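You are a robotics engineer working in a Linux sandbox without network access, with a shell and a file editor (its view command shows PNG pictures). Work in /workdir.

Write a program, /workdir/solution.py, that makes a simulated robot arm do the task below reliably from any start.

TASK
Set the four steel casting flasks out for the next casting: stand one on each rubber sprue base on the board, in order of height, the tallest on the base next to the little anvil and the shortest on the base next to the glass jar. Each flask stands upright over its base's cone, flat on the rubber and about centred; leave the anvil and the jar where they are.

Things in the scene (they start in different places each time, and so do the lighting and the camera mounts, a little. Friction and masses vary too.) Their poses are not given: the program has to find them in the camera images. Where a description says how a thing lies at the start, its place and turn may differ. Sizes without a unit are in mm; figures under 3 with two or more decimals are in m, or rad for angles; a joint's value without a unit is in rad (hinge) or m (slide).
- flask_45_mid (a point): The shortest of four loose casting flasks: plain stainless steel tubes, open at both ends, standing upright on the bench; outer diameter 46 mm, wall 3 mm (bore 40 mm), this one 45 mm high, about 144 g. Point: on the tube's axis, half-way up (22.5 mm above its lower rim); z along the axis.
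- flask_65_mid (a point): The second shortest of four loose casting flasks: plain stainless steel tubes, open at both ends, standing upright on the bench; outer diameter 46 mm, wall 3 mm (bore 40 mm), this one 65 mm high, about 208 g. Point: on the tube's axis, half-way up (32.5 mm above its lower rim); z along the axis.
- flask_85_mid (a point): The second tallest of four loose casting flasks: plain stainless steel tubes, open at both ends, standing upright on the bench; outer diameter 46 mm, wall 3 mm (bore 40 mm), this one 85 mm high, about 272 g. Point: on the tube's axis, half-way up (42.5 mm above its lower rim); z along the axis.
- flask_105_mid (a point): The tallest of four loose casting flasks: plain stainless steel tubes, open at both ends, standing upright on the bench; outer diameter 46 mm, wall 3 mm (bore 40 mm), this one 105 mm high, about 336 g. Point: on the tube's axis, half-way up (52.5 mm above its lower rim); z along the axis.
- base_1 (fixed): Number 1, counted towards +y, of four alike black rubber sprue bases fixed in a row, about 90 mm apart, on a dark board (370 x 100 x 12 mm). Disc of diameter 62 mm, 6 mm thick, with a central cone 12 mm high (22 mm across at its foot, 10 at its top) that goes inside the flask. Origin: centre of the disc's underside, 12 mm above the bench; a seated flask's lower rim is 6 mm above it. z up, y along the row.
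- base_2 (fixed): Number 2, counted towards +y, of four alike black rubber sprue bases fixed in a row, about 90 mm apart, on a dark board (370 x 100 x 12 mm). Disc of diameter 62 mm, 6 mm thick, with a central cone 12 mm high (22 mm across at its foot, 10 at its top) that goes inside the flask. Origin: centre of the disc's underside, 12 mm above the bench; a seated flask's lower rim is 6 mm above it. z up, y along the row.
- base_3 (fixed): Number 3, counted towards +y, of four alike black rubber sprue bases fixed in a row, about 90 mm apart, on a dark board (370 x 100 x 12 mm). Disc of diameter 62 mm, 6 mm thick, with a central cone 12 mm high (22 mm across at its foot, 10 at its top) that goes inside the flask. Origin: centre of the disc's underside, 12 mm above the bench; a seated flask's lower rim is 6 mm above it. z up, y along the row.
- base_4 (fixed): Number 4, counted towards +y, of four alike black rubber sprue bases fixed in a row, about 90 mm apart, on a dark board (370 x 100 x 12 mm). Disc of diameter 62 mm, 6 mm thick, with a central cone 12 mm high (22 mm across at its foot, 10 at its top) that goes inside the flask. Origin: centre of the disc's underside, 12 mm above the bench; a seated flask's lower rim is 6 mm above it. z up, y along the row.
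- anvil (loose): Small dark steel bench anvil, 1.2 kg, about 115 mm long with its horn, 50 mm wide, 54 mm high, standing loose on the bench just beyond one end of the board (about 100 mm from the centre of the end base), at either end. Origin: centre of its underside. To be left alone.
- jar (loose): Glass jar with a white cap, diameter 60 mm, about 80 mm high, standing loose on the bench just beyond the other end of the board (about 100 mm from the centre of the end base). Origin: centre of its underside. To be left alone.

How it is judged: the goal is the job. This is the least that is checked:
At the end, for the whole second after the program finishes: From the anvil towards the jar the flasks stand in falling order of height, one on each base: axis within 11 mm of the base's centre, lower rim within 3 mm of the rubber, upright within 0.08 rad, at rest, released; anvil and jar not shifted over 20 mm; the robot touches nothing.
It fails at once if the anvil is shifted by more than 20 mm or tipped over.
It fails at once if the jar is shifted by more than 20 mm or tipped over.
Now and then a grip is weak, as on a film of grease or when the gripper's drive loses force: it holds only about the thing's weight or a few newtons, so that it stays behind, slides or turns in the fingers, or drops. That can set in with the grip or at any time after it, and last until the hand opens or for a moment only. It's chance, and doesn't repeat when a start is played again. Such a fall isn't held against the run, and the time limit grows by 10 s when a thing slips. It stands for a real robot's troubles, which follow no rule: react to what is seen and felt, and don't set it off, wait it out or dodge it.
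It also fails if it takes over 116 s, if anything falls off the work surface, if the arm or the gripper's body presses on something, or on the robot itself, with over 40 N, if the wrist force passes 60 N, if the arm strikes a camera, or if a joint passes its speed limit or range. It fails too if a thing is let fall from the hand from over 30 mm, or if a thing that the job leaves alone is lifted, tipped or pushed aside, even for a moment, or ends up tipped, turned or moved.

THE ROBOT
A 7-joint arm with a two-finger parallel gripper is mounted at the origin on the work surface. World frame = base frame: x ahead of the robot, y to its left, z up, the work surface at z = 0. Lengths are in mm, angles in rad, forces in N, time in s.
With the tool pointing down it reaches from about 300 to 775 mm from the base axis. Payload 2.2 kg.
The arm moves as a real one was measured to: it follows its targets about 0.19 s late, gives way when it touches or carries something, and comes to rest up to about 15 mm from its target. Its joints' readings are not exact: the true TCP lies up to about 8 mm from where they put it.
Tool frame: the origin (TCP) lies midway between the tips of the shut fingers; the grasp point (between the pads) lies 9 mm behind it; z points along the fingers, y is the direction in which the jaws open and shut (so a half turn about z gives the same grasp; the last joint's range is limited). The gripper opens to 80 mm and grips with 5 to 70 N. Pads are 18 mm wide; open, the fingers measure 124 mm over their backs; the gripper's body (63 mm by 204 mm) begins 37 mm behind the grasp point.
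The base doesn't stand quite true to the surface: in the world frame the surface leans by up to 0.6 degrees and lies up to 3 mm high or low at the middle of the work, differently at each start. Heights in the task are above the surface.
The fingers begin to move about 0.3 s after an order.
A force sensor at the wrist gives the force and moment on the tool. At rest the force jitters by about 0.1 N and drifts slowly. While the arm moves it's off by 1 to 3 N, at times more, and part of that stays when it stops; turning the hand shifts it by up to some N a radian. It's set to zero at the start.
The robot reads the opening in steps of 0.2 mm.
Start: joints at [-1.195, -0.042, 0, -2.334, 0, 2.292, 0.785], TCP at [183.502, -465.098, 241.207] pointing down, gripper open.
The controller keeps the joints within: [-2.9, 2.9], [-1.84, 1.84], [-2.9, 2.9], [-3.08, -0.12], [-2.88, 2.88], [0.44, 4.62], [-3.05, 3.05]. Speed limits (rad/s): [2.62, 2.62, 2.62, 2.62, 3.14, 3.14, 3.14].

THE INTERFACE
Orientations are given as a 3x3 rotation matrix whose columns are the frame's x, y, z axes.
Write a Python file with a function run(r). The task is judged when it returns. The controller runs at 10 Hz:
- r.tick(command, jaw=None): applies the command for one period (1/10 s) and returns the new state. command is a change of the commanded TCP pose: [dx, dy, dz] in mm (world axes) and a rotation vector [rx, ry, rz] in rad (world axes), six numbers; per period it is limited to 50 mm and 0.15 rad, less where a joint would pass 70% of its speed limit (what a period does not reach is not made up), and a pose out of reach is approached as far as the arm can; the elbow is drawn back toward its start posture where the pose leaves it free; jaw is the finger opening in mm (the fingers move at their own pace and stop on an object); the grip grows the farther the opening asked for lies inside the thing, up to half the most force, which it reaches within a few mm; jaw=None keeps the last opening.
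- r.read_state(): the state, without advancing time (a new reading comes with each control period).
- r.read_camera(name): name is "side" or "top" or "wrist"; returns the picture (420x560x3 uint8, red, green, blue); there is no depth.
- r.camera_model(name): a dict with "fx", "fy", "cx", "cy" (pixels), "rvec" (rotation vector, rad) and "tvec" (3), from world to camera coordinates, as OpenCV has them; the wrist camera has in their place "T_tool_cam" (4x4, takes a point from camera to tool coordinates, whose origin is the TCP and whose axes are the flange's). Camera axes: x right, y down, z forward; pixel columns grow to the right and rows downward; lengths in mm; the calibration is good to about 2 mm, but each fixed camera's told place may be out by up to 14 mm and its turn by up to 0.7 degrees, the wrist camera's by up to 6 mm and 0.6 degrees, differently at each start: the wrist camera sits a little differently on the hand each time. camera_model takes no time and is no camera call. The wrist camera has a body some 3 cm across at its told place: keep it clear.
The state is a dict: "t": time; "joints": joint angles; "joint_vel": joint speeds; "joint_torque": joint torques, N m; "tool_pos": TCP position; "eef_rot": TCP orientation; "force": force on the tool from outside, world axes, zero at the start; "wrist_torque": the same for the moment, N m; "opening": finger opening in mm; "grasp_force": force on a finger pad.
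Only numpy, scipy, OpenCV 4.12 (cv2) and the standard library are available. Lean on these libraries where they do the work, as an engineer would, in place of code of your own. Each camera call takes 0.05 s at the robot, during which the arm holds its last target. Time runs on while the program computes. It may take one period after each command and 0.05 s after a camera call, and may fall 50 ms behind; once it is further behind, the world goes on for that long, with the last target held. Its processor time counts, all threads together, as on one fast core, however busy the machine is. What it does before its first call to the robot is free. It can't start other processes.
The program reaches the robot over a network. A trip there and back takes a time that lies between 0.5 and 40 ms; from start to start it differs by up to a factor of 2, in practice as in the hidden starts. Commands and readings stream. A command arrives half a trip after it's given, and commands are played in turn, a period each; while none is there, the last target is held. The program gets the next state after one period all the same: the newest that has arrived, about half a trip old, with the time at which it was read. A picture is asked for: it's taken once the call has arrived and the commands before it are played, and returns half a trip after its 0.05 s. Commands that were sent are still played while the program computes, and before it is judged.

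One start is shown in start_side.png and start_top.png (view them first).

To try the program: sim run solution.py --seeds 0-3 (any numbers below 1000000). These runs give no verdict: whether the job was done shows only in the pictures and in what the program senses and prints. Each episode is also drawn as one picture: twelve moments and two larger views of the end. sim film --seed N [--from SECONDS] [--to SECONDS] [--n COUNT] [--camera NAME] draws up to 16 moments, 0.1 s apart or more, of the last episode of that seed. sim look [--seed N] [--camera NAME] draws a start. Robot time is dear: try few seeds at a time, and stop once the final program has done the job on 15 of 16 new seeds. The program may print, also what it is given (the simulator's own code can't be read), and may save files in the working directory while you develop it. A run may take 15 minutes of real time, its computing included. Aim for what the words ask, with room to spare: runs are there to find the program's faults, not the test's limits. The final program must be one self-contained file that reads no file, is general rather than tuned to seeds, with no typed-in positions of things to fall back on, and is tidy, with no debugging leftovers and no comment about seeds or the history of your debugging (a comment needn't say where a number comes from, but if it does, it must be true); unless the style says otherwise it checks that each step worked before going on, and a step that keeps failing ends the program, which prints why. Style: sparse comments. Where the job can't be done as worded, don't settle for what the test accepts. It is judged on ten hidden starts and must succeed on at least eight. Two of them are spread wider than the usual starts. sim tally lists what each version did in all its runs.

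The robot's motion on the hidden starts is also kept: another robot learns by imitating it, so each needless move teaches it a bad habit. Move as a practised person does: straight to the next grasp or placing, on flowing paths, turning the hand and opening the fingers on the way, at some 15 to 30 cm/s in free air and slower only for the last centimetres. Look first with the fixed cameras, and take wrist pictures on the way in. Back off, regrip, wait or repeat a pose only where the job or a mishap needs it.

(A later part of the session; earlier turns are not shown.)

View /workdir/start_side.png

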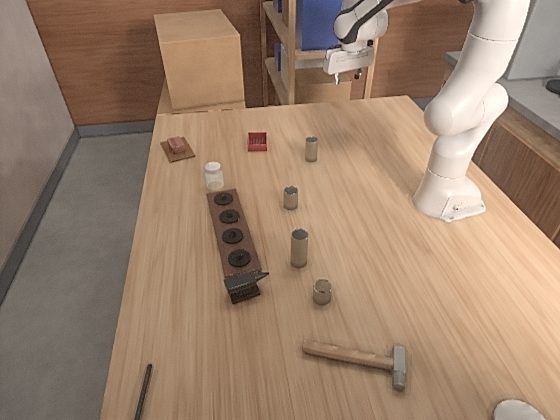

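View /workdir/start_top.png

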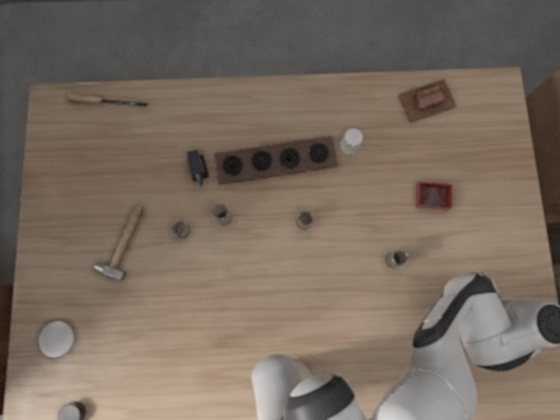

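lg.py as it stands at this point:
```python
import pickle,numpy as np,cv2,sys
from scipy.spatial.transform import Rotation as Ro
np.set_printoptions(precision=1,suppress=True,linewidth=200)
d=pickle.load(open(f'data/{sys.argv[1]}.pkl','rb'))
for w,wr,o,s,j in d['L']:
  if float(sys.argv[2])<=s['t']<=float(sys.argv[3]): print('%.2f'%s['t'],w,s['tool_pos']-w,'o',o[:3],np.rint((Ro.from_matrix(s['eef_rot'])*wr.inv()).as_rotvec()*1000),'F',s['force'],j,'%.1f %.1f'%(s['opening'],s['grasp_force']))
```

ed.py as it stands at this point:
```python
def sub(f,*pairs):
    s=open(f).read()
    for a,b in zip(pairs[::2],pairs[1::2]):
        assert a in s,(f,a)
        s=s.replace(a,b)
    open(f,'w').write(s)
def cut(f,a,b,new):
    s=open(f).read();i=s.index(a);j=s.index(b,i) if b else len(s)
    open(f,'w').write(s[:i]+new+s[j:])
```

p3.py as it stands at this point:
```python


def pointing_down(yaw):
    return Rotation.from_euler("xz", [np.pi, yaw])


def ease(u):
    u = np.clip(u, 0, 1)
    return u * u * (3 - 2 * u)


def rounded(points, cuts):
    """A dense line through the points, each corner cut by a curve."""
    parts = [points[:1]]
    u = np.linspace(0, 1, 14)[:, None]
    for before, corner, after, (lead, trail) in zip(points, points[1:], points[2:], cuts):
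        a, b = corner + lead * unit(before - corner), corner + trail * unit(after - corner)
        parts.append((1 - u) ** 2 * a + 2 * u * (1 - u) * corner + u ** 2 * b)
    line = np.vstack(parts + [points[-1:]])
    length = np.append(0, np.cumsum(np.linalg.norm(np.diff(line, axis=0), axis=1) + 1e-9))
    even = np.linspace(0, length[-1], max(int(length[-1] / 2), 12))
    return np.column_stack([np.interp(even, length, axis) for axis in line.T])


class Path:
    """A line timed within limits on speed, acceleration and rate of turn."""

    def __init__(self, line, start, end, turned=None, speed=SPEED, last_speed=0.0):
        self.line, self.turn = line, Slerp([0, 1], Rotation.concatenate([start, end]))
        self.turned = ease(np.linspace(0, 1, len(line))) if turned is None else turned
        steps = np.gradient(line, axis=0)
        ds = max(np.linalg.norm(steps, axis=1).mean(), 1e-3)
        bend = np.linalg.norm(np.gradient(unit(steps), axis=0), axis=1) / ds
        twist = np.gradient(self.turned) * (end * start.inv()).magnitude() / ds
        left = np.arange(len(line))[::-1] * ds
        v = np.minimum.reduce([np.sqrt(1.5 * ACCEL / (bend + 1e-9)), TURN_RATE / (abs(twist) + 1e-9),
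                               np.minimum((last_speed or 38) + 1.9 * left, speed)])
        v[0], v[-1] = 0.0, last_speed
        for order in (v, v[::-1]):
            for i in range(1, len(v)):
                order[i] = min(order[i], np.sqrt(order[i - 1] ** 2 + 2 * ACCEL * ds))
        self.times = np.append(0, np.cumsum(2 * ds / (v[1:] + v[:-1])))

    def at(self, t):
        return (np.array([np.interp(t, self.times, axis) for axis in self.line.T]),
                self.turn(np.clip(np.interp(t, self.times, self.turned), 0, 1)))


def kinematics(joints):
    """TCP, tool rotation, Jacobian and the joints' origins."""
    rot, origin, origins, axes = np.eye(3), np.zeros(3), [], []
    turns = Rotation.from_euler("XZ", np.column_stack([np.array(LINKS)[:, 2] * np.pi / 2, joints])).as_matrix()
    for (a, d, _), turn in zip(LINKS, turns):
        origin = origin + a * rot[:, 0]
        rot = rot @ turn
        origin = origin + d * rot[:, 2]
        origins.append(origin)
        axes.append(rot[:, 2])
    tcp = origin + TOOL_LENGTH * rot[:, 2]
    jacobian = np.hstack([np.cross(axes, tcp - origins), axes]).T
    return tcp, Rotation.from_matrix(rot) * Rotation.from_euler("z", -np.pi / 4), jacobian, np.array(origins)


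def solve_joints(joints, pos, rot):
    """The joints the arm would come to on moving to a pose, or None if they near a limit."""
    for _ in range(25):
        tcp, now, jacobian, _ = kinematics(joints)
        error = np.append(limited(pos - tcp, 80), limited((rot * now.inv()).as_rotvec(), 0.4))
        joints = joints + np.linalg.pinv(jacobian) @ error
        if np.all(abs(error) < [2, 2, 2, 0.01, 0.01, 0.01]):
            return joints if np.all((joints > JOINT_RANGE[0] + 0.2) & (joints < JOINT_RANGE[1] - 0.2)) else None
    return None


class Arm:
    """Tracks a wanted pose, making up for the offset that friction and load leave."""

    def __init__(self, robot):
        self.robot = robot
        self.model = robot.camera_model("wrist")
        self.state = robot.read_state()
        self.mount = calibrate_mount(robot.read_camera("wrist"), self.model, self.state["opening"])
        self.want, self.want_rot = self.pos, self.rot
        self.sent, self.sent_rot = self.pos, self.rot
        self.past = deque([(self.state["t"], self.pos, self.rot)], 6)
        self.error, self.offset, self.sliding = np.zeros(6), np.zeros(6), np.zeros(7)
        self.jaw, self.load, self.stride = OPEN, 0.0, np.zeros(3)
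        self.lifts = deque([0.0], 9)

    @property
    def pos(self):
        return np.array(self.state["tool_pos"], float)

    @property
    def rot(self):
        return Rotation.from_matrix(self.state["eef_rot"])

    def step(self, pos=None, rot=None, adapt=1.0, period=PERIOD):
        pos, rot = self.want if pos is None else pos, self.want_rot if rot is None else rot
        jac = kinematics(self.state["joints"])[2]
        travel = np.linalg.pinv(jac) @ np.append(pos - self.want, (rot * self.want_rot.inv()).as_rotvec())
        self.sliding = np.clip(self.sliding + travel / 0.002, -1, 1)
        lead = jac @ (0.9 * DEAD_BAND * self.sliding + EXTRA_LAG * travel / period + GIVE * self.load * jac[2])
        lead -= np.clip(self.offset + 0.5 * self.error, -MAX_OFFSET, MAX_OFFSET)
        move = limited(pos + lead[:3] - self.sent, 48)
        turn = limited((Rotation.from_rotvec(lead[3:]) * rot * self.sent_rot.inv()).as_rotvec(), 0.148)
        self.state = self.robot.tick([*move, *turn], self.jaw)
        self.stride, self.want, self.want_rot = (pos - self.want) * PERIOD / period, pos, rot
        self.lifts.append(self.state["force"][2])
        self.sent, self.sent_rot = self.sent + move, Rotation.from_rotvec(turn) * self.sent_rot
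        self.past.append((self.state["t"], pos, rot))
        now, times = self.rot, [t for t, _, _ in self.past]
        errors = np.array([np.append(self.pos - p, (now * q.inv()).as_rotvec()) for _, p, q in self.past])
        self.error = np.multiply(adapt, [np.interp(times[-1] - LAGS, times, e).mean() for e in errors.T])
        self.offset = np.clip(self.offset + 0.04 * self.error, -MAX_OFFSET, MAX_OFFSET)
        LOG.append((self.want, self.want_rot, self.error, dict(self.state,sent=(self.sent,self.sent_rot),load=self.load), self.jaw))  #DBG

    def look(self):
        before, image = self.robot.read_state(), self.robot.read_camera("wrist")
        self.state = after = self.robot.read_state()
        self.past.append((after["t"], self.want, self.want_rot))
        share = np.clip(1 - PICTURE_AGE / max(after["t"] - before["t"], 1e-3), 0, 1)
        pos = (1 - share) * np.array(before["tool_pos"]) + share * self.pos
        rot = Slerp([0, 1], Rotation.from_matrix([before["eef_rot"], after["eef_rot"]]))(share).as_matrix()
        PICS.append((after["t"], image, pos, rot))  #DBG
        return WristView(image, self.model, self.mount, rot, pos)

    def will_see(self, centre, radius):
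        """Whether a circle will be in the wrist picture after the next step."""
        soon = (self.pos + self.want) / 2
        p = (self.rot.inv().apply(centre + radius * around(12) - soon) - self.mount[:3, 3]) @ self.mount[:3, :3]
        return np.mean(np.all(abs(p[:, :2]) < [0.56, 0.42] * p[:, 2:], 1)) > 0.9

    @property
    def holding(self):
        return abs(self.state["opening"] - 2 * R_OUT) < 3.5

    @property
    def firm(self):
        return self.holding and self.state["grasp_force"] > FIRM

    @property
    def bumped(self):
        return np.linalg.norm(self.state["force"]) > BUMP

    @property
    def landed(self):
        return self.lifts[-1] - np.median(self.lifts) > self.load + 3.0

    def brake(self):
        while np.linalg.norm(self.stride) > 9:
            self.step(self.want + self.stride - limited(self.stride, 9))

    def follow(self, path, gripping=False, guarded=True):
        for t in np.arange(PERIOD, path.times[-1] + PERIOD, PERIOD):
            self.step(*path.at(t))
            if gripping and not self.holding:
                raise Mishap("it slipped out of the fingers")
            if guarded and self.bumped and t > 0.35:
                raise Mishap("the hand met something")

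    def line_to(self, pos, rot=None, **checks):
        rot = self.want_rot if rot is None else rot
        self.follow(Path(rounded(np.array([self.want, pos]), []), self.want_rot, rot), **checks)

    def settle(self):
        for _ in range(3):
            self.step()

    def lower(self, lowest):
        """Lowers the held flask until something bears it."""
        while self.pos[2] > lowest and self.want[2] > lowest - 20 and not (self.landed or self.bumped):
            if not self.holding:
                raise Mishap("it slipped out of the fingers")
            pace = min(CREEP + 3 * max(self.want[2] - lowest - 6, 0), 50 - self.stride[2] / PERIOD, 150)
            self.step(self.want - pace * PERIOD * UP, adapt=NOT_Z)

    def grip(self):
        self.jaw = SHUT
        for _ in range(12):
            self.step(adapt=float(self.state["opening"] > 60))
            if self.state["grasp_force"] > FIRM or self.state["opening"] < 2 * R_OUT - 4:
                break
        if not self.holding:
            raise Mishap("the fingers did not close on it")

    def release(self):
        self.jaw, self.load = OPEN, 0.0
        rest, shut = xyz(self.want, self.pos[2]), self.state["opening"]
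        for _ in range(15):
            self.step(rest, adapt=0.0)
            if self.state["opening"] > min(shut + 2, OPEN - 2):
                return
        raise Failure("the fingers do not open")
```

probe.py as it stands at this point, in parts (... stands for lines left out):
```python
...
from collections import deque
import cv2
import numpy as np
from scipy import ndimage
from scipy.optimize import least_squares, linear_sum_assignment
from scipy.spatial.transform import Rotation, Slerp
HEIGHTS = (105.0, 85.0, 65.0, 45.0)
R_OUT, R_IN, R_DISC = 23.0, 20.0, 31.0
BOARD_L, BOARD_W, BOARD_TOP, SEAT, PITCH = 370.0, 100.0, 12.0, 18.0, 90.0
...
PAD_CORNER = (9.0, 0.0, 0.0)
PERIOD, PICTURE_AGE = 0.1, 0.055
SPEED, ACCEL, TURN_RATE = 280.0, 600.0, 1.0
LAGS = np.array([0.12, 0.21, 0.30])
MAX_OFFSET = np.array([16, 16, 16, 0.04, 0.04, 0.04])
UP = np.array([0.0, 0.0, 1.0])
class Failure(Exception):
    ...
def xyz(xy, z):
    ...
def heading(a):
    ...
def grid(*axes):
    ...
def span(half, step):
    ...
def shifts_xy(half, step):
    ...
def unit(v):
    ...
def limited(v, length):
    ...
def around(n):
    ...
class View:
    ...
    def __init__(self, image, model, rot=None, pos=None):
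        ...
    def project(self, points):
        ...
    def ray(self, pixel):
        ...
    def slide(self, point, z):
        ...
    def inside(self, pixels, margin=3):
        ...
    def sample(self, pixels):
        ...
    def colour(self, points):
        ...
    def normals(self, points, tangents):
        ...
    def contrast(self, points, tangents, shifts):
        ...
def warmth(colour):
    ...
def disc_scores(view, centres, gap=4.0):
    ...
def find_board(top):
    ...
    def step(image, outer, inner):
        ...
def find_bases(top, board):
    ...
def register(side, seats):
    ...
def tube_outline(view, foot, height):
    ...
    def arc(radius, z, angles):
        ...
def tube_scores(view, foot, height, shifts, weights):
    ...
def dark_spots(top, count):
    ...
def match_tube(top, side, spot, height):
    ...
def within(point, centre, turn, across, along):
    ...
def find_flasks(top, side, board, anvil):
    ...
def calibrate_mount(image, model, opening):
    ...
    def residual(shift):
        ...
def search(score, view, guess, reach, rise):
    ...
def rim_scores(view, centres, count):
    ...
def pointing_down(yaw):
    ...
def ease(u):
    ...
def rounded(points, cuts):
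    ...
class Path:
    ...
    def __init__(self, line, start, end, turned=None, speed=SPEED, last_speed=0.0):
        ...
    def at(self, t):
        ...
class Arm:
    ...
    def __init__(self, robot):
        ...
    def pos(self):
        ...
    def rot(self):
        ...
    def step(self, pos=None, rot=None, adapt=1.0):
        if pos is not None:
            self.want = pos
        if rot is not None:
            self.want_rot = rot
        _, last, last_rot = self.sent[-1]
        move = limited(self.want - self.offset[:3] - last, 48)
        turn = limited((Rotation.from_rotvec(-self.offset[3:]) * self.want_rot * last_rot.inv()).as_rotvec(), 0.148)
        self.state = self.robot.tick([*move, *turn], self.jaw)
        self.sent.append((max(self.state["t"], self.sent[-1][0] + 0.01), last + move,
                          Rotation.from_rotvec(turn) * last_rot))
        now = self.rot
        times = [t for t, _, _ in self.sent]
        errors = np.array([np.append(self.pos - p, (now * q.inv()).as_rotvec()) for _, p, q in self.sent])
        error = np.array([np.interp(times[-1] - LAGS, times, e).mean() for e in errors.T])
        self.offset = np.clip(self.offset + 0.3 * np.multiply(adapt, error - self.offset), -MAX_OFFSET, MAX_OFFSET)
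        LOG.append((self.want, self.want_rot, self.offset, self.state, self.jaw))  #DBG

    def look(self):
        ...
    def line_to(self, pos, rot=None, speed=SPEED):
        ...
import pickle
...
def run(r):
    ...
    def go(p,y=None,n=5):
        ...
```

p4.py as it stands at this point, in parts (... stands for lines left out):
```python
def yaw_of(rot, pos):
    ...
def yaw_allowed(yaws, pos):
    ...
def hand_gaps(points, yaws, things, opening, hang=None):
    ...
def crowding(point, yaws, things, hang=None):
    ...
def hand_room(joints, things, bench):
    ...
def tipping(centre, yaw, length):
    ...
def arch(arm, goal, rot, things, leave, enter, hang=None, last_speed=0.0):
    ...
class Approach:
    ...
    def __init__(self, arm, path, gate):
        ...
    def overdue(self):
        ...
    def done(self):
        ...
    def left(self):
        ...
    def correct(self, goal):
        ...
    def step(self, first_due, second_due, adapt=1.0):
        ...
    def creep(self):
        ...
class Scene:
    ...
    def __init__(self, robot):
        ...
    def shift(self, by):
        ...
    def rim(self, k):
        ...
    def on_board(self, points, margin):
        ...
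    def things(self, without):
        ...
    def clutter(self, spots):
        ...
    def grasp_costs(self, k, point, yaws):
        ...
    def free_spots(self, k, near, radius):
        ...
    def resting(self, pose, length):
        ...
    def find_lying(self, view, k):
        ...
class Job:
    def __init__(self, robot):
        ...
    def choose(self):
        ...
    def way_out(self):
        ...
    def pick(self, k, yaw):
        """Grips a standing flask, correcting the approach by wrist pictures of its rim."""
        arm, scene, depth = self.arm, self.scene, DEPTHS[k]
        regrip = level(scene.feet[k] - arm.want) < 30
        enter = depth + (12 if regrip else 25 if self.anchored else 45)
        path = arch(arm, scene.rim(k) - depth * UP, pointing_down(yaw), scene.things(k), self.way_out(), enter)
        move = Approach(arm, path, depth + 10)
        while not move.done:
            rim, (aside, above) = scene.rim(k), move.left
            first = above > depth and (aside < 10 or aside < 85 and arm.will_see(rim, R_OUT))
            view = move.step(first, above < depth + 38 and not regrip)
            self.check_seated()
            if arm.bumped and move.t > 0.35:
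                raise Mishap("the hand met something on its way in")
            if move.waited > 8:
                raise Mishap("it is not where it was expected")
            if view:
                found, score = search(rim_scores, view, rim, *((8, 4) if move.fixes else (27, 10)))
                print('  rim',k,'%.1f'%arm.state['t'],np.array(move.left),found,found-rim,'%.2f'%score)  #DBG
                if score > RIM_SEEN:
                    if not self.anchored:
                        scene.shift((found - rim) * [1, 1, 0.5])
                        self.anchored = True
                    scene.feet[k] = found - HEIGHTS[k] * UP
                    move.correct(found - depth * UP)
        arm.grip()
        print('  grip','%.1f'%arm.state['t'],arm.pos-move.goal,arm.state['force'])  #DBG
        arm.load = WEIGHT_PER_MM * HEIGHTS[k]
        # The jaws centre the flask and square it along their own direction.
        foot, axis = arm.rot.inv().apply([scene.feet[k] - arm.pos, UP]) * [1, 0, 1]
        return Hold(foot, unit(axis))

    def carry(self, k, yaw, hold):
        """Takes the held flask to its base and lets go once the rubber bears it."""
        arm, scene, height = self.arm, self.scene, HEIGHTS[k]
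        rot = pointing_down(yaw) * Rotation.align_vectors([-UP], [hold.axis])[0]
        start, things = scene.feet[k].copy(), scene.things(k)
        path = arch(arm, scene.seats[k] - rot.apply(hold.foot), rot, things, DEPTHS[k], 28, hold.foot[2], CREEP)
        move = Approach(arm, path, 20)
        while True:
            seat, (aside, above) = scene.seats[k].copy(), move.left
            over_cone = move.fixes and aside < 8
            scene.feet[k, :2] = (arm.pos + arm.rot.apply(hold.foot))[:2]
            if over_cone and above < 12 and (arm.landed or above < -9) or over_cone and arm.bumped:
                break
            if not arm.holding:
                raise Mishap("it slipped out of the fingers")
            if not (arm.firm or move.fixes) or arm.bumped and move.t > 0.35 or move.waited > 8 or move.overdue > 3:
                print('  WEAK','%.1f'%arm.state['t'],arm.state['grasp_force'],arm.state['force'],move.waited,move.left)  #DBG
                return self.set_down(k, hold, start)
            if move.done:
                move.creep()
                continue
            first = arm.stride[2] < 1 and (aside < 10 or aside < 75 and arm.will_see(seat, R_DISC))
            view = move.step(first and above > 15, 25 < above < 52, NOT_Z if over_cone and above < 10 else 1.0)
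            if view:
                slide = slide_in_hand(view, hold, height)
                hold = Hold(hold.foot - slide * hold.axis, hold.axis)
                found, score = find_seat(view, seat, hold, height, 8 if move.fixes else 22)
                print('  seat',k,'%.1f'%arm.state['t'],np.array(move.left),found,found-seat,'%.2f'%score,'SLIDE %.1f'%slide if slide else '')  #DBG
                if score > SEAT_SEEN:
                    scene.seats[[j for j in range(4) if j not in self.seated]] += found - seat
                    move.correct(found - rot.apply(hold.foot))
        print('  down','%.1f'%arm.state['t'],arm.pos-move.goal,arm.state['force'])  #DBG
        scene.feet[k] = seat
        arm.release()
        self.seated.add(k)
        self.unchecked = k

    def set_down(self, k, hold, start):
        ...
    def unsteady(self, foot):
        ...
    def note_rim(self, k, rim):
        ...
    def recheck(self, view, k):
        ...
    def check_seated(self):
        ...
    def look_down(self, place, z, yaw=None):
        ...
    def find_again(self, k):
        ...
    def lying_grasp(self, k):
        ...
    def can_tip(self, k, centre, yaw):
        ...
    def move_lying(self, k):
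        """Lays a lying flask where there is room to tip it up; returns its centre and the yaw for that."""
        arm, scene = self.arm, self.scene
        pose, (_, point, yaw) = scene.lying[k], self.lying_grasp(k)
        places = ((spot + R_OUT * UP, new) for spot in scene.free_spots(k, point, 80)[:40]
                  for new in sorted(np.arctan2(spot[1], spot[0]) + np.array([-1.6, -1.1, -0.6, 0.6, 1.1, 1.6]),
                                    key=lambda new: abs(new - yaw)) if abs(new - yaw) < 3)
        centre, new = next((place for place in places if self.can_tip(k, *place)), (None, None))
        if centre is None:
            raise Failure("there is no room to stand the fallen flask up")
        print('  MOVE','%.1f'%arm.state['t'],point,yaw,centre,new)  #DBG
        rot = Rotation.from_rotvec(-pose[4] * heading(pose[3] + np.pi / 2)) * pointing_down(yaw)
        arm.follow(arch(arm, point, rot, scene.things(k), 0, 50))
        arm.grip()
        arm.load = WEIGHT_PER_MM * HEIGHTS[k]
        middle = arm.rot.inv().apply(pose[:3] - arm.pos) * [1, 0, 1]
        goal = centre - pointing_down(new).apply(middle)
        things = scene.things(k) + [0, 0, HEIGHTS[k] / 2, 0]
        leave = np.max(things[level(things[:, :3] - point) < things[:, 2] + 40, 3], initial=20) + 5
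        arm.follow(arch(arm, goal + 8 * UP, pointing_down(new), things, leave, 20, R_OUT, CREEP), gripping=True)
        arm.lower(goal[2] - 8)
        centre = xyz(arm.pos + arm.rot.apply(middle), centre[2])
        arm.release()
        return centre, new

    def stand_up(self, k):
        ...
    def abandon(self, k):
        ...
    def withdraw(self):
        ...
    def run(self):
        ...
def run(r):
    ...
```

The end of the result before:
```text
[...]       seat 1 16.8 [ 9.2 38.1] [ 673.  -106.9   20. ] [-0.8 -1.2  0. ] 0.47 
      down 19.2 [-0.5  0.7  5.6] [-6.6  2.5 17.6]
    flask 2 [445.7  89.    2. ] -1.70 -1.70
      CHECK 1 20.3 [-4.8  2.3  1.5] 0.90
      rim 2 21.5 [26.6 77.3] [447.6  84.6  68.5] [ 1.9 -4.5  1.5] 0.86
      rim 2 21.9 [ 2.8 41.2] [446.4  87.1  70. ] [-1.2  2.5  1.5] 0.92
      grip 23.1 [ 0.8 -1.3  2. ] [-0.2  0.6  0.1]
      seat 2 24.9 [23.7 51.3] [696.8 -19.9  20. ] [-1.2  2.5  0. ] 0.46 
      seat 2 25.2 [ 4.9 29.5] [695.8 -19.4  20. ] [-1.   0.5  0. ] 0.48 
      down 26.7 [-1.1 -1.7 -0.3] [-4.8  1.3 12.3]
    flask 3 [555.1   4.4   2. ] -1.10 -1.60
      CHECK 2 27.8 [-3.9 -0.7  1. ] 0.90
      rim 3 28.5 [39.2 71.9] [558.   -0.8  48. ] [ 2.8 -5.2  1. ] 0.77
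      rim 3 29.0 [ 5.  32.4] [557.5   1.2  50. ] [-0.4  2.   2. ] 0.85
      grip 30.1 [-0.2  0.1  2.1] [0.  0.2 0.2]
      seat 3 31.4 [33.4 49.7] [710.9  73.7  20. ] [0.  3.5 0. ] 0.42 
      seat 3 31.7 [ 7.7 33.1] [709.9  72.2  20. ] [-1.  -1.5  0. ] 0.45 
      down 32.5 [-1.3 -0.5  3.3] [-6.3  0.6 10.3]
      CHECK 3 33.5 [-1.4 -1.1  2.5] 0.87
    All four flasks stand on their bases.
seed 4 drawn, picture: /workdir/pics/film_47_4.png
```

```bash
cd /workdir; python3 lg.py r4 7.4 12.2; echo;  python3 lg.py r1 26.0 27.6
```

```text
7.44 [629.6 -65.4 151.7] [-15.2  58.5  -2.5] o [-2.8 -2.5  1.6] [-5.  0. 38.] F [-1.5  1.7 -4.1] 32.0 44.6 34.9
7.54 [634.7 -90.8 153.4] [-16.5  58.6  -1.2] o [-4.2 -2.4  2.9] [-5.  3. 35.] F [ 0.5  1.1 -2.6] 32.0 44.6 34.9
7.64 [ 639.9 -116.3  155.1] [-16.7  58.   -1.4] o [-4.4 -3.1  2.7] [-4.  3. 31.] F [-0.2  3.3 -2.2] 32.0 44.6 34.9
7.74 [ 644.5 -139.2  156.2] [-15.8  54.7  -2.1] o [-3.9 -3.8  1.5] [-4.  3. 25.] F [ 0.6 -0.1 -2.8] 32.0 44.6 34.9
7.84 [ 648.3 -158.1  155.4] [-13.8  48.3  -1.1] o [-3.3 -4.   0. ] [-4.  3. 18.] F [ 0.1  0.1 -3.7] 32.0 44.6 34.9
7.94 [ 651.4 -173.4  152.2] [-11.7  40.4   2. ] o [-2.8 -3.7 -1.2] [-4.  3. 11.] F [ 0.   2.7 -4. ] 32.0 44.6 34.9
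8.04 [ 654.4 -188.4  143.5] [-10.4  35.7   9.7] o [-2.6 -3.  -2.1] [-4.  1.  6.] F [ 0.1  0.1 -3. ] 32.0 44.6 34.9
8.24 [ 658.5 -196.4  135.1] [-6.9 15.  11.4] o [-1.2 -1.  -1.4] [-4. -7.  0.] F [ 0.5 -0.6 -3.4] 32.0 44.6 34.9
8.34 [ 661.6 -200.3  123.9] [-7.4 11.8 18.2] o [-0.6 -0.  -0.8] [-3. -8. -0.] F [-0.7  1.1 -3.5] 32.0 44.6 34.9
8.54 [ 661.6 -201.3  117.5] [-2.4  5.5 11.3] o [-0.7  2.2 -0.9] [-3. -2.  1.] F [-1.6  0.7 -4.5] 32.0 44.6 34.9
8.64 [ 661.6 -201.6  112.2] [-1.6  4.2 10.2] o [-1.3  2.8 -1.4] [-3.  2.  1.] F [ 0.5  0.1 -4.5] 32.0 44.6 34.9
8.74 [ 661.6 -201.8  107.8] [-1.2  3.4  9.2] o [-1.2  2.5 -2.7] [-3.  2.  1.] F [-0.   1.  -4.4] 32.0 44.6 34.9
8.84 [ 661.6 -201.8  104.2] [-1.2  2.4  8.3] o [-1.2  2.  -2. ] [-4.  1.  1.] F [-0.2  1.3 -4.2] 32.0 44.6 34.9
8.94 [ 661.6 -201.9  101.2] [-1.3  1.5  7.6] o [-1.3  1.3 -1. ] [-4.  1.  0.] F [ 0.6  1.1 -4.4] 32.0 44.6 34.9
9.04 [ 661.6 -201.9   98.7] [-1.4  0.9  7.2] o [-1.4  0.8  0.2] [-4.  1. -0.] F [-0.6  0.7 -3.4] 32.0 44.6 34.9
9.14 [ 661.6 -201.9   97.4] [-1.4  0.8  6.3] o [-1.4  0.7  0. ] [-4.  1. -0.] F [ 0.4  0.3 -2.9] 32.0 44.6 34.9
9.24 [ 661.6 -201.9   95.4] [-1.1  0.7  6.7] o [-1.1  0.7  0. ] [-4.  1. -0.] F [-2.3  1.9  0.1] 32.0 44.6 34.8
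9.34 [ 661.6 -201.9   93.4] [-0.9  0.8  8.7] o [-0.9  0.7  0. ] [-5.  0.  0.] F [-1.   1.3 -0.8] 32.0 44.6 34.9
9.44 [ 661.6 -201.9   91.4] [-0.9  0.8 10.6] o [-0.9  0.8  0. ] [-4.  0.  0.] F [-1.1  1.4 -0.2] 32.0 44.6 34.9
9.54 [ 661.6 -201.9   89.4] [-0.9  0.9 12.6] o [-0.9  0.9  0. ] [-4.  0.  0.] F [-1.5  1.4  1.2] 32.0 44.6 34.8
9.64 [ 661.6 -201.9   87.4] [-0.8  1.  14.5] o [-0.8  1.   0. ] [-4.  0.  0.] F [-1.3  1.3  2.1] 32.0 44.6 34.8
9.74 [ 661.6 -201.9   85.4] [-0.8  1.1 16.4] o [-0.8  1.1  0. ] [-4.  0.  0.] F [-1.6  1.2  3.1] 32.0 44.6 34.8
9.84 [ 661.6 -201.9   83.4] [-0.8  1.1 18.4] o [-0.8  1.1  0. ] [-4.  0.  0.] F [-1.9  1.4  4.2] 32.0 44.6 34.8
9.94 [ 661.6 -201.9   81.4] [-0.8  1.1 20.4] o [-0.8  1.1  0. ] [-3.  0.  0.] F [-2.2  1.6  5.3] 32.0 44.6 34.8
10.04 [ 661.6 -201.9   79.4] [-0.8  1.1 22.3] o [-0.8  1.1  0. ] [-3. -0.  0.] F [-2.7  1.7  6.3] 32.0 44.6 34.8
10.14 [ 661.6 -201.9   77.4] [-0.8  1.1 24.3] o [-0.8  1.1  0. ] [-2. -0. -0.] F [-2.6  2.   7.3] 32.0 44.6 34.8
10.24 [ 661.6 -201.9   75.4] [-0.8  1.1 26.2] o [-0.8  1.1  0. ] [-2. -0. -0.] F [-3.1  2.2  8.4] 32.0 44.6 34.8
10.34 [ 661.6 -201.9   73.4] [-0.8  1.2 28.2] o [-0.8  1.2  0. ] [-2. -0. -0.] F [-3.4  1.8  9.6] 32.0 44.6 34.8
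10.44 [ 661.6 -201.9   71.4] [-0.8  1.2 30.1] o [-0.8  1.2  0. ] [-1. -1. -0.] F [-3.9  2.1 10.7] 32.0 44.6 34.8
10.54 [ 661.6 -201.9   69.4] [-0.8  1.2 32.1] o [-0.8  1.2  0. ] [-1. -1. -0.] F [-4.2  2.1 12.1] 32.0 44.6 34.8
10.64 [ 661.6 -201.9   67.4] [-0.8  1.2 34. ] o [-0.8  1.2  0. ] [-1. -1. -1.] F [-4.4  2.2 12.9] 32.0 44.6 34.8
10.74 [ 661.6 -201.9   65.4] [-0.8  1.2 36. ] o [-0.8  1.2  0. ] [-0. -1. -1.] F [-4.8  2.3 14. ] 32.0 44.6 34.7
10.84 [ 661.6 -201.9   63.4] [-0.8  1.2 38. ] o [-0.8  1.2  0. ] [-0. -1. -1.] F [-5.1  2.3 15.2] 32.0 44.6 34.7
10.94 [ 661.6 -201.9   61.4] [-0.8  1.3 39.9] o [-0.8  1.3  0. ] [ 0. -1. -1.] F [-5.4  2.7 16.2] 32.0 44.6 34.7
11.04 [ 661.6 -201.9   59.4] [-0.8  1.3 41.9] o [-0.8  1.3  0. ] [ 0. -1. -1.] F [-6.1  2.8 17.3] 32.0 44.6 34.7
11.14 [ 661.6 -201.9  101.2] [-0.8  1.3 -0. ] o [-0.  0.  0.] [ 1. -1. -1.] F [-6.   2.8 18.5] 72.0 44.6 34.7
11.24 [ 661.6 -201.9  101.2] [-0.9  1.2  0.7] o [-0.  0.  0.] [ 2.  2. -1.] F [ 0.9 -0.7 -1.2] 72.0 44.6 34.9
11.34 [ 661.6 -201.9  101.2] [-2.6  1.6  0.8] o [-0.  0.  0.] [ 5. 12. -1.] F [ 1.1  0.6 -1.2] 72.0 44.6 34.9
11.44 [ 661.6 -201.9  101.2] [-2.6  1.7  0.7] o [-0.  0.  0.] [ 5. 12. -1.] F [-0.2  1.   0.2] 72.0 47.4 0.0
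11.54 [ 661.6 -201.9  103.8] [-2.6  1.7 -1.8] o [-2.6  1.7  0.7] [ 5. 12. -1.] F [-0.2  1.  -0. ] 72.0 56.3 0.0
11.64 [ 661.6 -201.9  111.2] [-2.6  1.7 -9.3] o [-2.6  1.7  0.4] [ 5. 12. -1.] F [-0.   0.9 -0. ] 72.0 66.1 0.0
11.74 [ 661.6 -201.9  123.6] [ -2.5   1.6 -21.2] o [-2.5  1.6 -1.2] [ 5. 12. -1.] F [-0.2  1.3 -0.4] 72.0 71.3 0.0
11.84 [ 660.2 -201.6  134.4] [ -0.3   1.2 -28. ] o [-1.7  1.4 -2.9] [ 4.  9. -1.] F [-0.4  0.1 -0.9] 72.0 72.0 0.0
11.94 [ 651.8 -200.2  141.7] [  8.8  -0.5 -25.4] o [-0.8  1.2 -2.5] [ 3.  8. -0.] F [-0.   0.   1.3] 72.0 72.0 0.0
12.04 [ 636.3 -197.6  146.4] [ 25.9  -3.9 -16.4] o [2.4 0.1 0.5] [-1. -2.  2.] F [ 0.6 -0.6  0.2] 72.0 72.0 0.0

26.06 [654.8 177.8  95.2] [-4.6 -4.9 19. ] o [-0.6  1.6 -5.8] [ 6. -4.  2.] F [ 2.4 -0.1 -1.8] 32.0 44.9 35.0
26.16 [654.9 178.1  87.3] [-3.2 -3.  16.8] o [-1.4  0.  -5.4] [6. 1. 1.] F [ 0.1 -0.6 -2.7] 32.0 44.9 35.0
26.26 [655.  178.1  78.4] [-2.2 -2.3 16.3] o [-1.6 -1.3 -4.7] [5. 2. 0.] F [ 0.9 -0.5 -2.9] 32.0 44.9 35.0
26.46 [654.2 177.8  73.4] [-0.6 -2.4  8. ] o [-1.3 -2.7 -1.7] [2. 1. 0.] F [-0.2  0.5 -3. ] 32.0 44.9 35.0
26.56 [653.9 177.7  69.3] [-0.5 -2.3  8.6] o [-1.5 -2.6 -0.5] [1. 2. 0.] F [-0.6 -0.4 -2.8] 32.0 44.9 35.0
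26.66 [653.8 177.7  65.8] [-1.4 -2.1  8. ] o [-2.1 -2.4 -1.4] [-1.  4.  1.] F [-0.1 -0.1 -1.7] 32.0 44.9 35.0
26.76 [653.7 177.6  63. ] [-2.2 -1.7  5.9] o [-2.5 -1.9 -2.2] [-2.  6.  2.] F [-0.3 -0.2 -1.8] 32.0 44.9 35.0
26.86 [653.7 177.6  60.6] [-2.5 -1.6  3.7] o [-2.7 -1.6 -0. ] [-3.  5.  3.] F [-0.6  0.1 -2.1] 32.0 44.9 35.0
26.96 [653.7 177.6  59.9] [-2.3 -1.7  1.5] o [-2.4 -1.7 -0. ] [-3.  3.  3.] F [-0.6  0.2 -2.1] 32.0 44.9 35.0
27.06 [653.7 177.6  57.9] [-1.7 -2.   2.4] o [-1.7 -2.  -0. ] [-4.  1.  3.] F [-1.7  0.1  0.2] 32.0 44.9 35.0
27.16 [653.7 177.6  55.9] [-1.  -2.1  4.7] o [-1.  -2.1  0. ] [-4. -1.  3.] F [ 0.1 -0.2 -2. ] 32.0 44.9 35.0
27.26 [653.7 177.6  53.9] [-0.1 -2.2  6.4] o [-0.1 -2.2  0. ] [-5. -4.  3.] F [-0.4 -0.3 -1.7] 32.0 44.9 35.0
27.36 [653.7 177.6  51.9] [ 0.1 -2.2  8.3] o [ 0.1 -2.2  0. ] [-6. -4.  3.] F [-1.7 -0.7  0.9] 32.0 44.9 35.0
27.46 [653.7 177.6  49.9] [ 0.1 -2.3 10.2] o [ 0.1 -2.3  0. ] [-6. -4.  3.] F [-2.2 -0.8  1.4] 32.0 44.9 35.0
27.56 [653.7 177.6  47.9] [ 0.1 -2.3 12.2] o [ 0.1 -2.3  0. ] [-7. -4.  4.] F [-2.1 -0.9  2.5] 32.0 44.9 35.0
```

```bash
cd /workdir; python3 - <<'E'
from ed import *
cut('p3.py',"    @property\n    def landed","    def brake",'''    def landed(self, expected):
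        """Whether something bears the lowered flask; where that is expected, a slight sign will do."""
        relief = np.array(self.lifts)[-2:] - np.median(self.lifts)
        stalled = self.sunk < 0.5 and (self.held_up > 9 or self.held_up > 1.5 and relief[-1] > 0.6 * self.load)
        return relief.min() > self.load + 3 or expected and (stalled or relief[-1] > self.load + 3)

''')
sub('p3.py',"        self.state = self.robot.tick([*move, *turn], self.jaw)\n","        height = self.pos[2]\n        self.state = self.robot.tick([*move, *turn], self.jaw)\n",
"        self.error = np.multiply(adapt, [np.interp(times[-1] - LAGS, times, e).mean() for e in errors.T])\n","        error = np.array([np.interp(times[-1] - LAGS, times, e).mean() for e in errors.T])\n        self.error, self.held_up, self.sunk = adapt * error, error[2], height - self.pos[2]\n",
"self.lifts = deque([0.0], 9)","self.lifts, self.held_up, self.sunk = deque([0.0], 21), 0.0, 0.0",
" and not (self.landed or self.bumped):\n"," and not self.bumped:\n",
"            self.step(self.want - pace * PERIOD * UP, adapt=NOT_Z)\n","            self.step(self.want - pace * PERIOD * UP, adapt=NOT_Z)\n            if self.landed(self.pos[2] < lowest + 14):\n                return\n")
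sub('p4.py',"if over_cone and above < 12 and (arm.landed or above < -9) or over_cone and arm.bumped:","if over_cone and above < 26 and (arm.landed(above < 8) or above < -9):",
"""                    if not self.anchored:
                        scene.shift((found - rim) * [1, 1, 0.5])
                        self.anchored = True
""","""                    if not self.anchored:
                        scene.shift(found - rim)
""","        arm.grip()\n        print('  grip'","        self.anchored = True\n        arm.grip()\n        print('  grip'",
"        scene.feet[k] = seat\n","        if arm.firm and abs(above) < 6:\n            scene.seats[empty, 2] += above\n        scene.feet[k] = scene.seats[k]\n",
"scene.seats[[j for j in range(4) if j not in self.seated]]","scene.seats[empty]",
"        move = Approach(arm, path, 20)\n","        move = Approach(arm, path, 20)\n        empty = [j for j in range(4) if j not in self.seated]\n",
"25 < above < 52","22 < above < 45")
E
cat > inj.py <<'E'

_run=run
class Faulty:
    """dev only: opens the fingers, or fakes a low pad force, some ticks after the n-th grip"""
    def __init__(s,r): s.r=r;s.n=-1;s.age=None
    def __getattr__(s,a): return getattr(s.r,a)
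    def tick(s,c,j):
        if j!=SHUT: s.age=None
        f=PLAN.get(s.n);on=f and s.age is not None and s.age>=f[1]
        st=dict(s.r.tick(c,49.5 if on and f[0]=='drop' and s.age<f[1]+3 else j))
        if s.age is not None:s.age+=1
        elif j==SHUT and st['grasp_force']>20:s.age=0;s.n+=1
        if on and f[0]=='weak':st['grasp_force']=9.
        return st
def run(r): _run(Faulty(r))
E
cat > gi.sh <<'E'
cat p1.py p2.py p3.py p4.py inj.py > devinj.py; echo "PLAN=$2" >> devinj.py
sim run devinj.py --seeds $1 | grep -v -e '^1 run' -e '  seat' -e ' grip '; mv data/last.pkl data/r$1.pkl
E
bash gi.sh 3 "{0:('drop',4)}"; bash gi.sh 7 "{0:('weak',1),1:('weak',9),3:('drop',6)}"
```

```text
seed 3: ran (38.26 s, 0.38 s of it while the program computed)
  peaks (forces smoothed over 0.04 s; joint_speed as a share of its limit): {'wrist_N': 7.77, 'joint_speed': 0.3}
  printed:
    flask 0 [517.1 114.2   0. ] -1.40 -1.50
      rim 0 3.5 [ 27.  104.7] [522.3 120.9 104. ] [ 5.2  6.6 -1. ] 0.92
      rim 0 4.1 [ 7. 30.] [522.2 123.5 105.5] [-0.1  2.6  1.5] 0.91
      WEAK 6.1 0.0 [-1.2 -0.2 -0.6] 0 (np.float64(130.15414445632805), np.float64(37.22545959207717))
    The 105 mm flask: it slipped out of the fingers.
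      FIND 0 7.9 [570.9 107.8 104.5] 0.78
    flask 0 [570.9 107.8  -0.5] -1.54 -1.54
      rim 0 8.2 [ 36.5 121. ] [570.7 108.  104. ] [-0.1  0.3 -0.5] 0.79
      rim 0 9.0 [ 5.4 35.3] [569.9 110.2 106.5] [-0.9  2.2  2.5] 0.91
      down 12.3 [-0.6  0.6  2.7] [-3.7  0.6  3.6]
    flask 1 [ 574.2 -257.8    0.5] -1.24 -1.44
      CHECK 0 13.4 [-1.4  1.3 -2. ] 0.93
      rim 1 14.8 [32.6 81.9] [ 571.6 -265.7   83. ] [-2.6 -8.  -2.5] 0.75
      rim 1 15.3 [ 8.7 31.8] [ 571.2 -263.    86. ] [-0.4  2.7  3. ] 0.79
      down 19.7 [-0.2 -0.2  0.1] [-3.1 -1.2  3.3]
    flask 2 [375.6 340.6   0.5] -1.24 -1.44
      CHECK 1 20.8 [-0.9 -0.5 -1.5] 0.90
      rim 2 22.8 [13.2 70.5] [373.3 342.4  62.5] [-2.3  1.8 -3. ] 0.73
      rim 2 23.1 [ 7.3 39.8] [372.5 342.9  64.5] [-0.8  0.5  2. ] 0.81
      down 28.5 [-0.2  3.1 -0.3] [-0.3  0.1 -0.7]
    flask 3 [543.3 -35.2   0.5] -0.74 -1.44
      CHECK 2 29.6 [-2.   5.7 -2. ] 0.92
      rim 3 30.3 [53.6 99.6] [541.2 -40.3  42. ] [-2.1 -5.2 -3.5] 0.59
      rim 3 31.0 [ 5.  33.6] [543.  -37.9  45. ] [1.8 2.5 3. ] 0.56
      down 35.3 [-0.5  2.2 -0.8] [-3.5  0.3  5.3]
      CHECK 3 36.4 [-1.4  1.8 -0.5] 0.95
    All four flasks stand on their bases.
seed 3 drawn, picture: /workdir/pics/film_48_3.png
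seed 7: ran (65.48 s, 1.32 s of it while the program computed)
  peaks (forces smoothed over 0.04 s; joint_speed as a share of its limit): {'wrist_N': 5.66, 'joint_speed': 0.69}
  printed:
    flask 0 [559.3 232.4   0. ] -1.40 -1.60
      rim 0 4.0 [24.6 99.7] [562.3 234.1 107.5] [3.  1.7 2.5] 0.94
      rim 0 4.5 [ 7.1 36.3] [563.  235.7 108.5] [0.7 1.6 1. ] 0.96
      WEAK 5.9 9.0 [-0.3 -0.1 -3. ] 0 (np.float64(378.6775058595975), np.float64(-17.737290239829804))
    flask 0 [566.2 238.    3.5] -1.50 -1.60
      rim 0 8.0 [ 1.5 54. ] [564.7 237.1 106.5] [-1.4 -1.  -2. ] 0.95
      WEAK 10.4 9.0 [-1.6 -2.  -0.3] 0 (np.float64(337.68564775162577), np.float64(60.052412046960725))
    flask 0 [574.6 120.1   3.5] -1.61 -1.61
      rim 0 13.7 [ 2.8 53.6] [573.5 119.2 106. ] [-1.1 -0.9 -2.5] 0.93
      down 18.5 [-1.2  2.8 -3.1] [-1.6 -0.2  1.1]
    flask 1 [568.6  21.5   3.5] -1.61 -1.61
      CHECK 0 19.6 [-1.4  5.1 -1. ] 0.95
      rim 1 20.4 [27.7 79.8] [567.6  18.3  84. ] [-1.  -3.1 -4.5] 0.91
      rim 1 20.9 [ 5.4 27.4] [568.3  20.2  85.5] [0.7 1.9 1.5] 0.95
      WEAK 23.1 0.0 [-0.4  0.6 -0.4] 0 (np.float64(66.50684346639105), np.float64(53.962162546356524))
    The 85 mm flask: it slipped out of the fingers.
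      FIND 1 25.1 [683.4  66.3  91. ] 0.15
        bar [541.7 -12.4  25. ] -0.18 -0.01 0.21
        bar [655.9 -50.1  49.2] -0.33 0.31 -0.13
        bar [ 674.2 -131.    54.6] -0.03 -0.41 0.18
      CHECK 0 27.6 [ 2.7 -6.4  1.5] 0.91
      CHECK 2 27.6 [  2.8 -13.9  -1.5] 0.40
      FIND 1 27.6 [ 626.  -145.6  106.5] 0.06
        bar [542.5 -19.   25.1] -0.11 -0.03 0.39
        bar [ 664.3 -143.1   54.9] 0.37 0.39 0.10
        bar [523.1 200.8  27.7] -0.29 -0.03 -0.55
        bar [678.6 -64.6  52.6] -0.11 0.03 -0.16
    flask 1 [542.5 -19.    3.5] None
        bar [539.8 -13.3  25. ] -0.11 -0.03 0.35
      MOVE 30.8 [539.8 -13.3  19. ] -0.11037391611963136 [459.8 146.7  26.5] 0.9088776726405826
      TIP 37.2 [460.9 146.2  26.5] 0.9088776726405826 False
      UP 41.9 [ 4.6  6.3 -5.9] [-1.9  1.4  2.1] [ 0.4  0.7  0.1 -1.8 -0.3  1.9  0.5]
    flask 1 [506.8 205.7   3.5] 1.21 1.41
      rim 1 43.5 [ 6.1 55.7] [509.1 205.4  85. ] [ 2.3 -0.3 -3.5] 0.70
      down 48.3 [-0.9 -0.3 -0.4] [-4.1  0.1  0.6]
    flask 2 [445.8 -26.3   2. ] 1.51 1.51
      CHECK 1 49.4 [-2.8  2.3  1. ] 0.69
      rim 2 50.4 [27.  80.5] [442.  -27.7  61.5] [-3.8 -1.5 -5.5] 0.76
      rim 2 50.9 [ 5.5 28.2] [440.6 -23.3  65. ] [-1.3  4.5  3.5] 0.51
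      down 54.9 [-1.1  1.8  3.7] [-2.9 -0.  -0. ]
    flask 3 [ 466.9 -190.7    3.5] 1.51 1.51
      CHECK 2 56.0 [-2.   1.5 -2. ] 0.78
      rim 3 57.2 [32.4 86.9] [ 467. -203.   43.] [  0.1 -12.3  -5.5] 0.69
      rim 3 57.9 [ 2.3 30.4] [ 464.6 -200.6   43.5] [-2.3  2.4  0.5] 0.62
      down 62.5 [-0.5 -1.2  0.4] [-2.3 -0.8 -0.4]
      CHECK 3 63.6 [-0.9 -1.6 -1.5] 0.80
    All four flasks stand on their bases.
seed 7 drawn, picture: /workdir/pics/film_49_7.png
```

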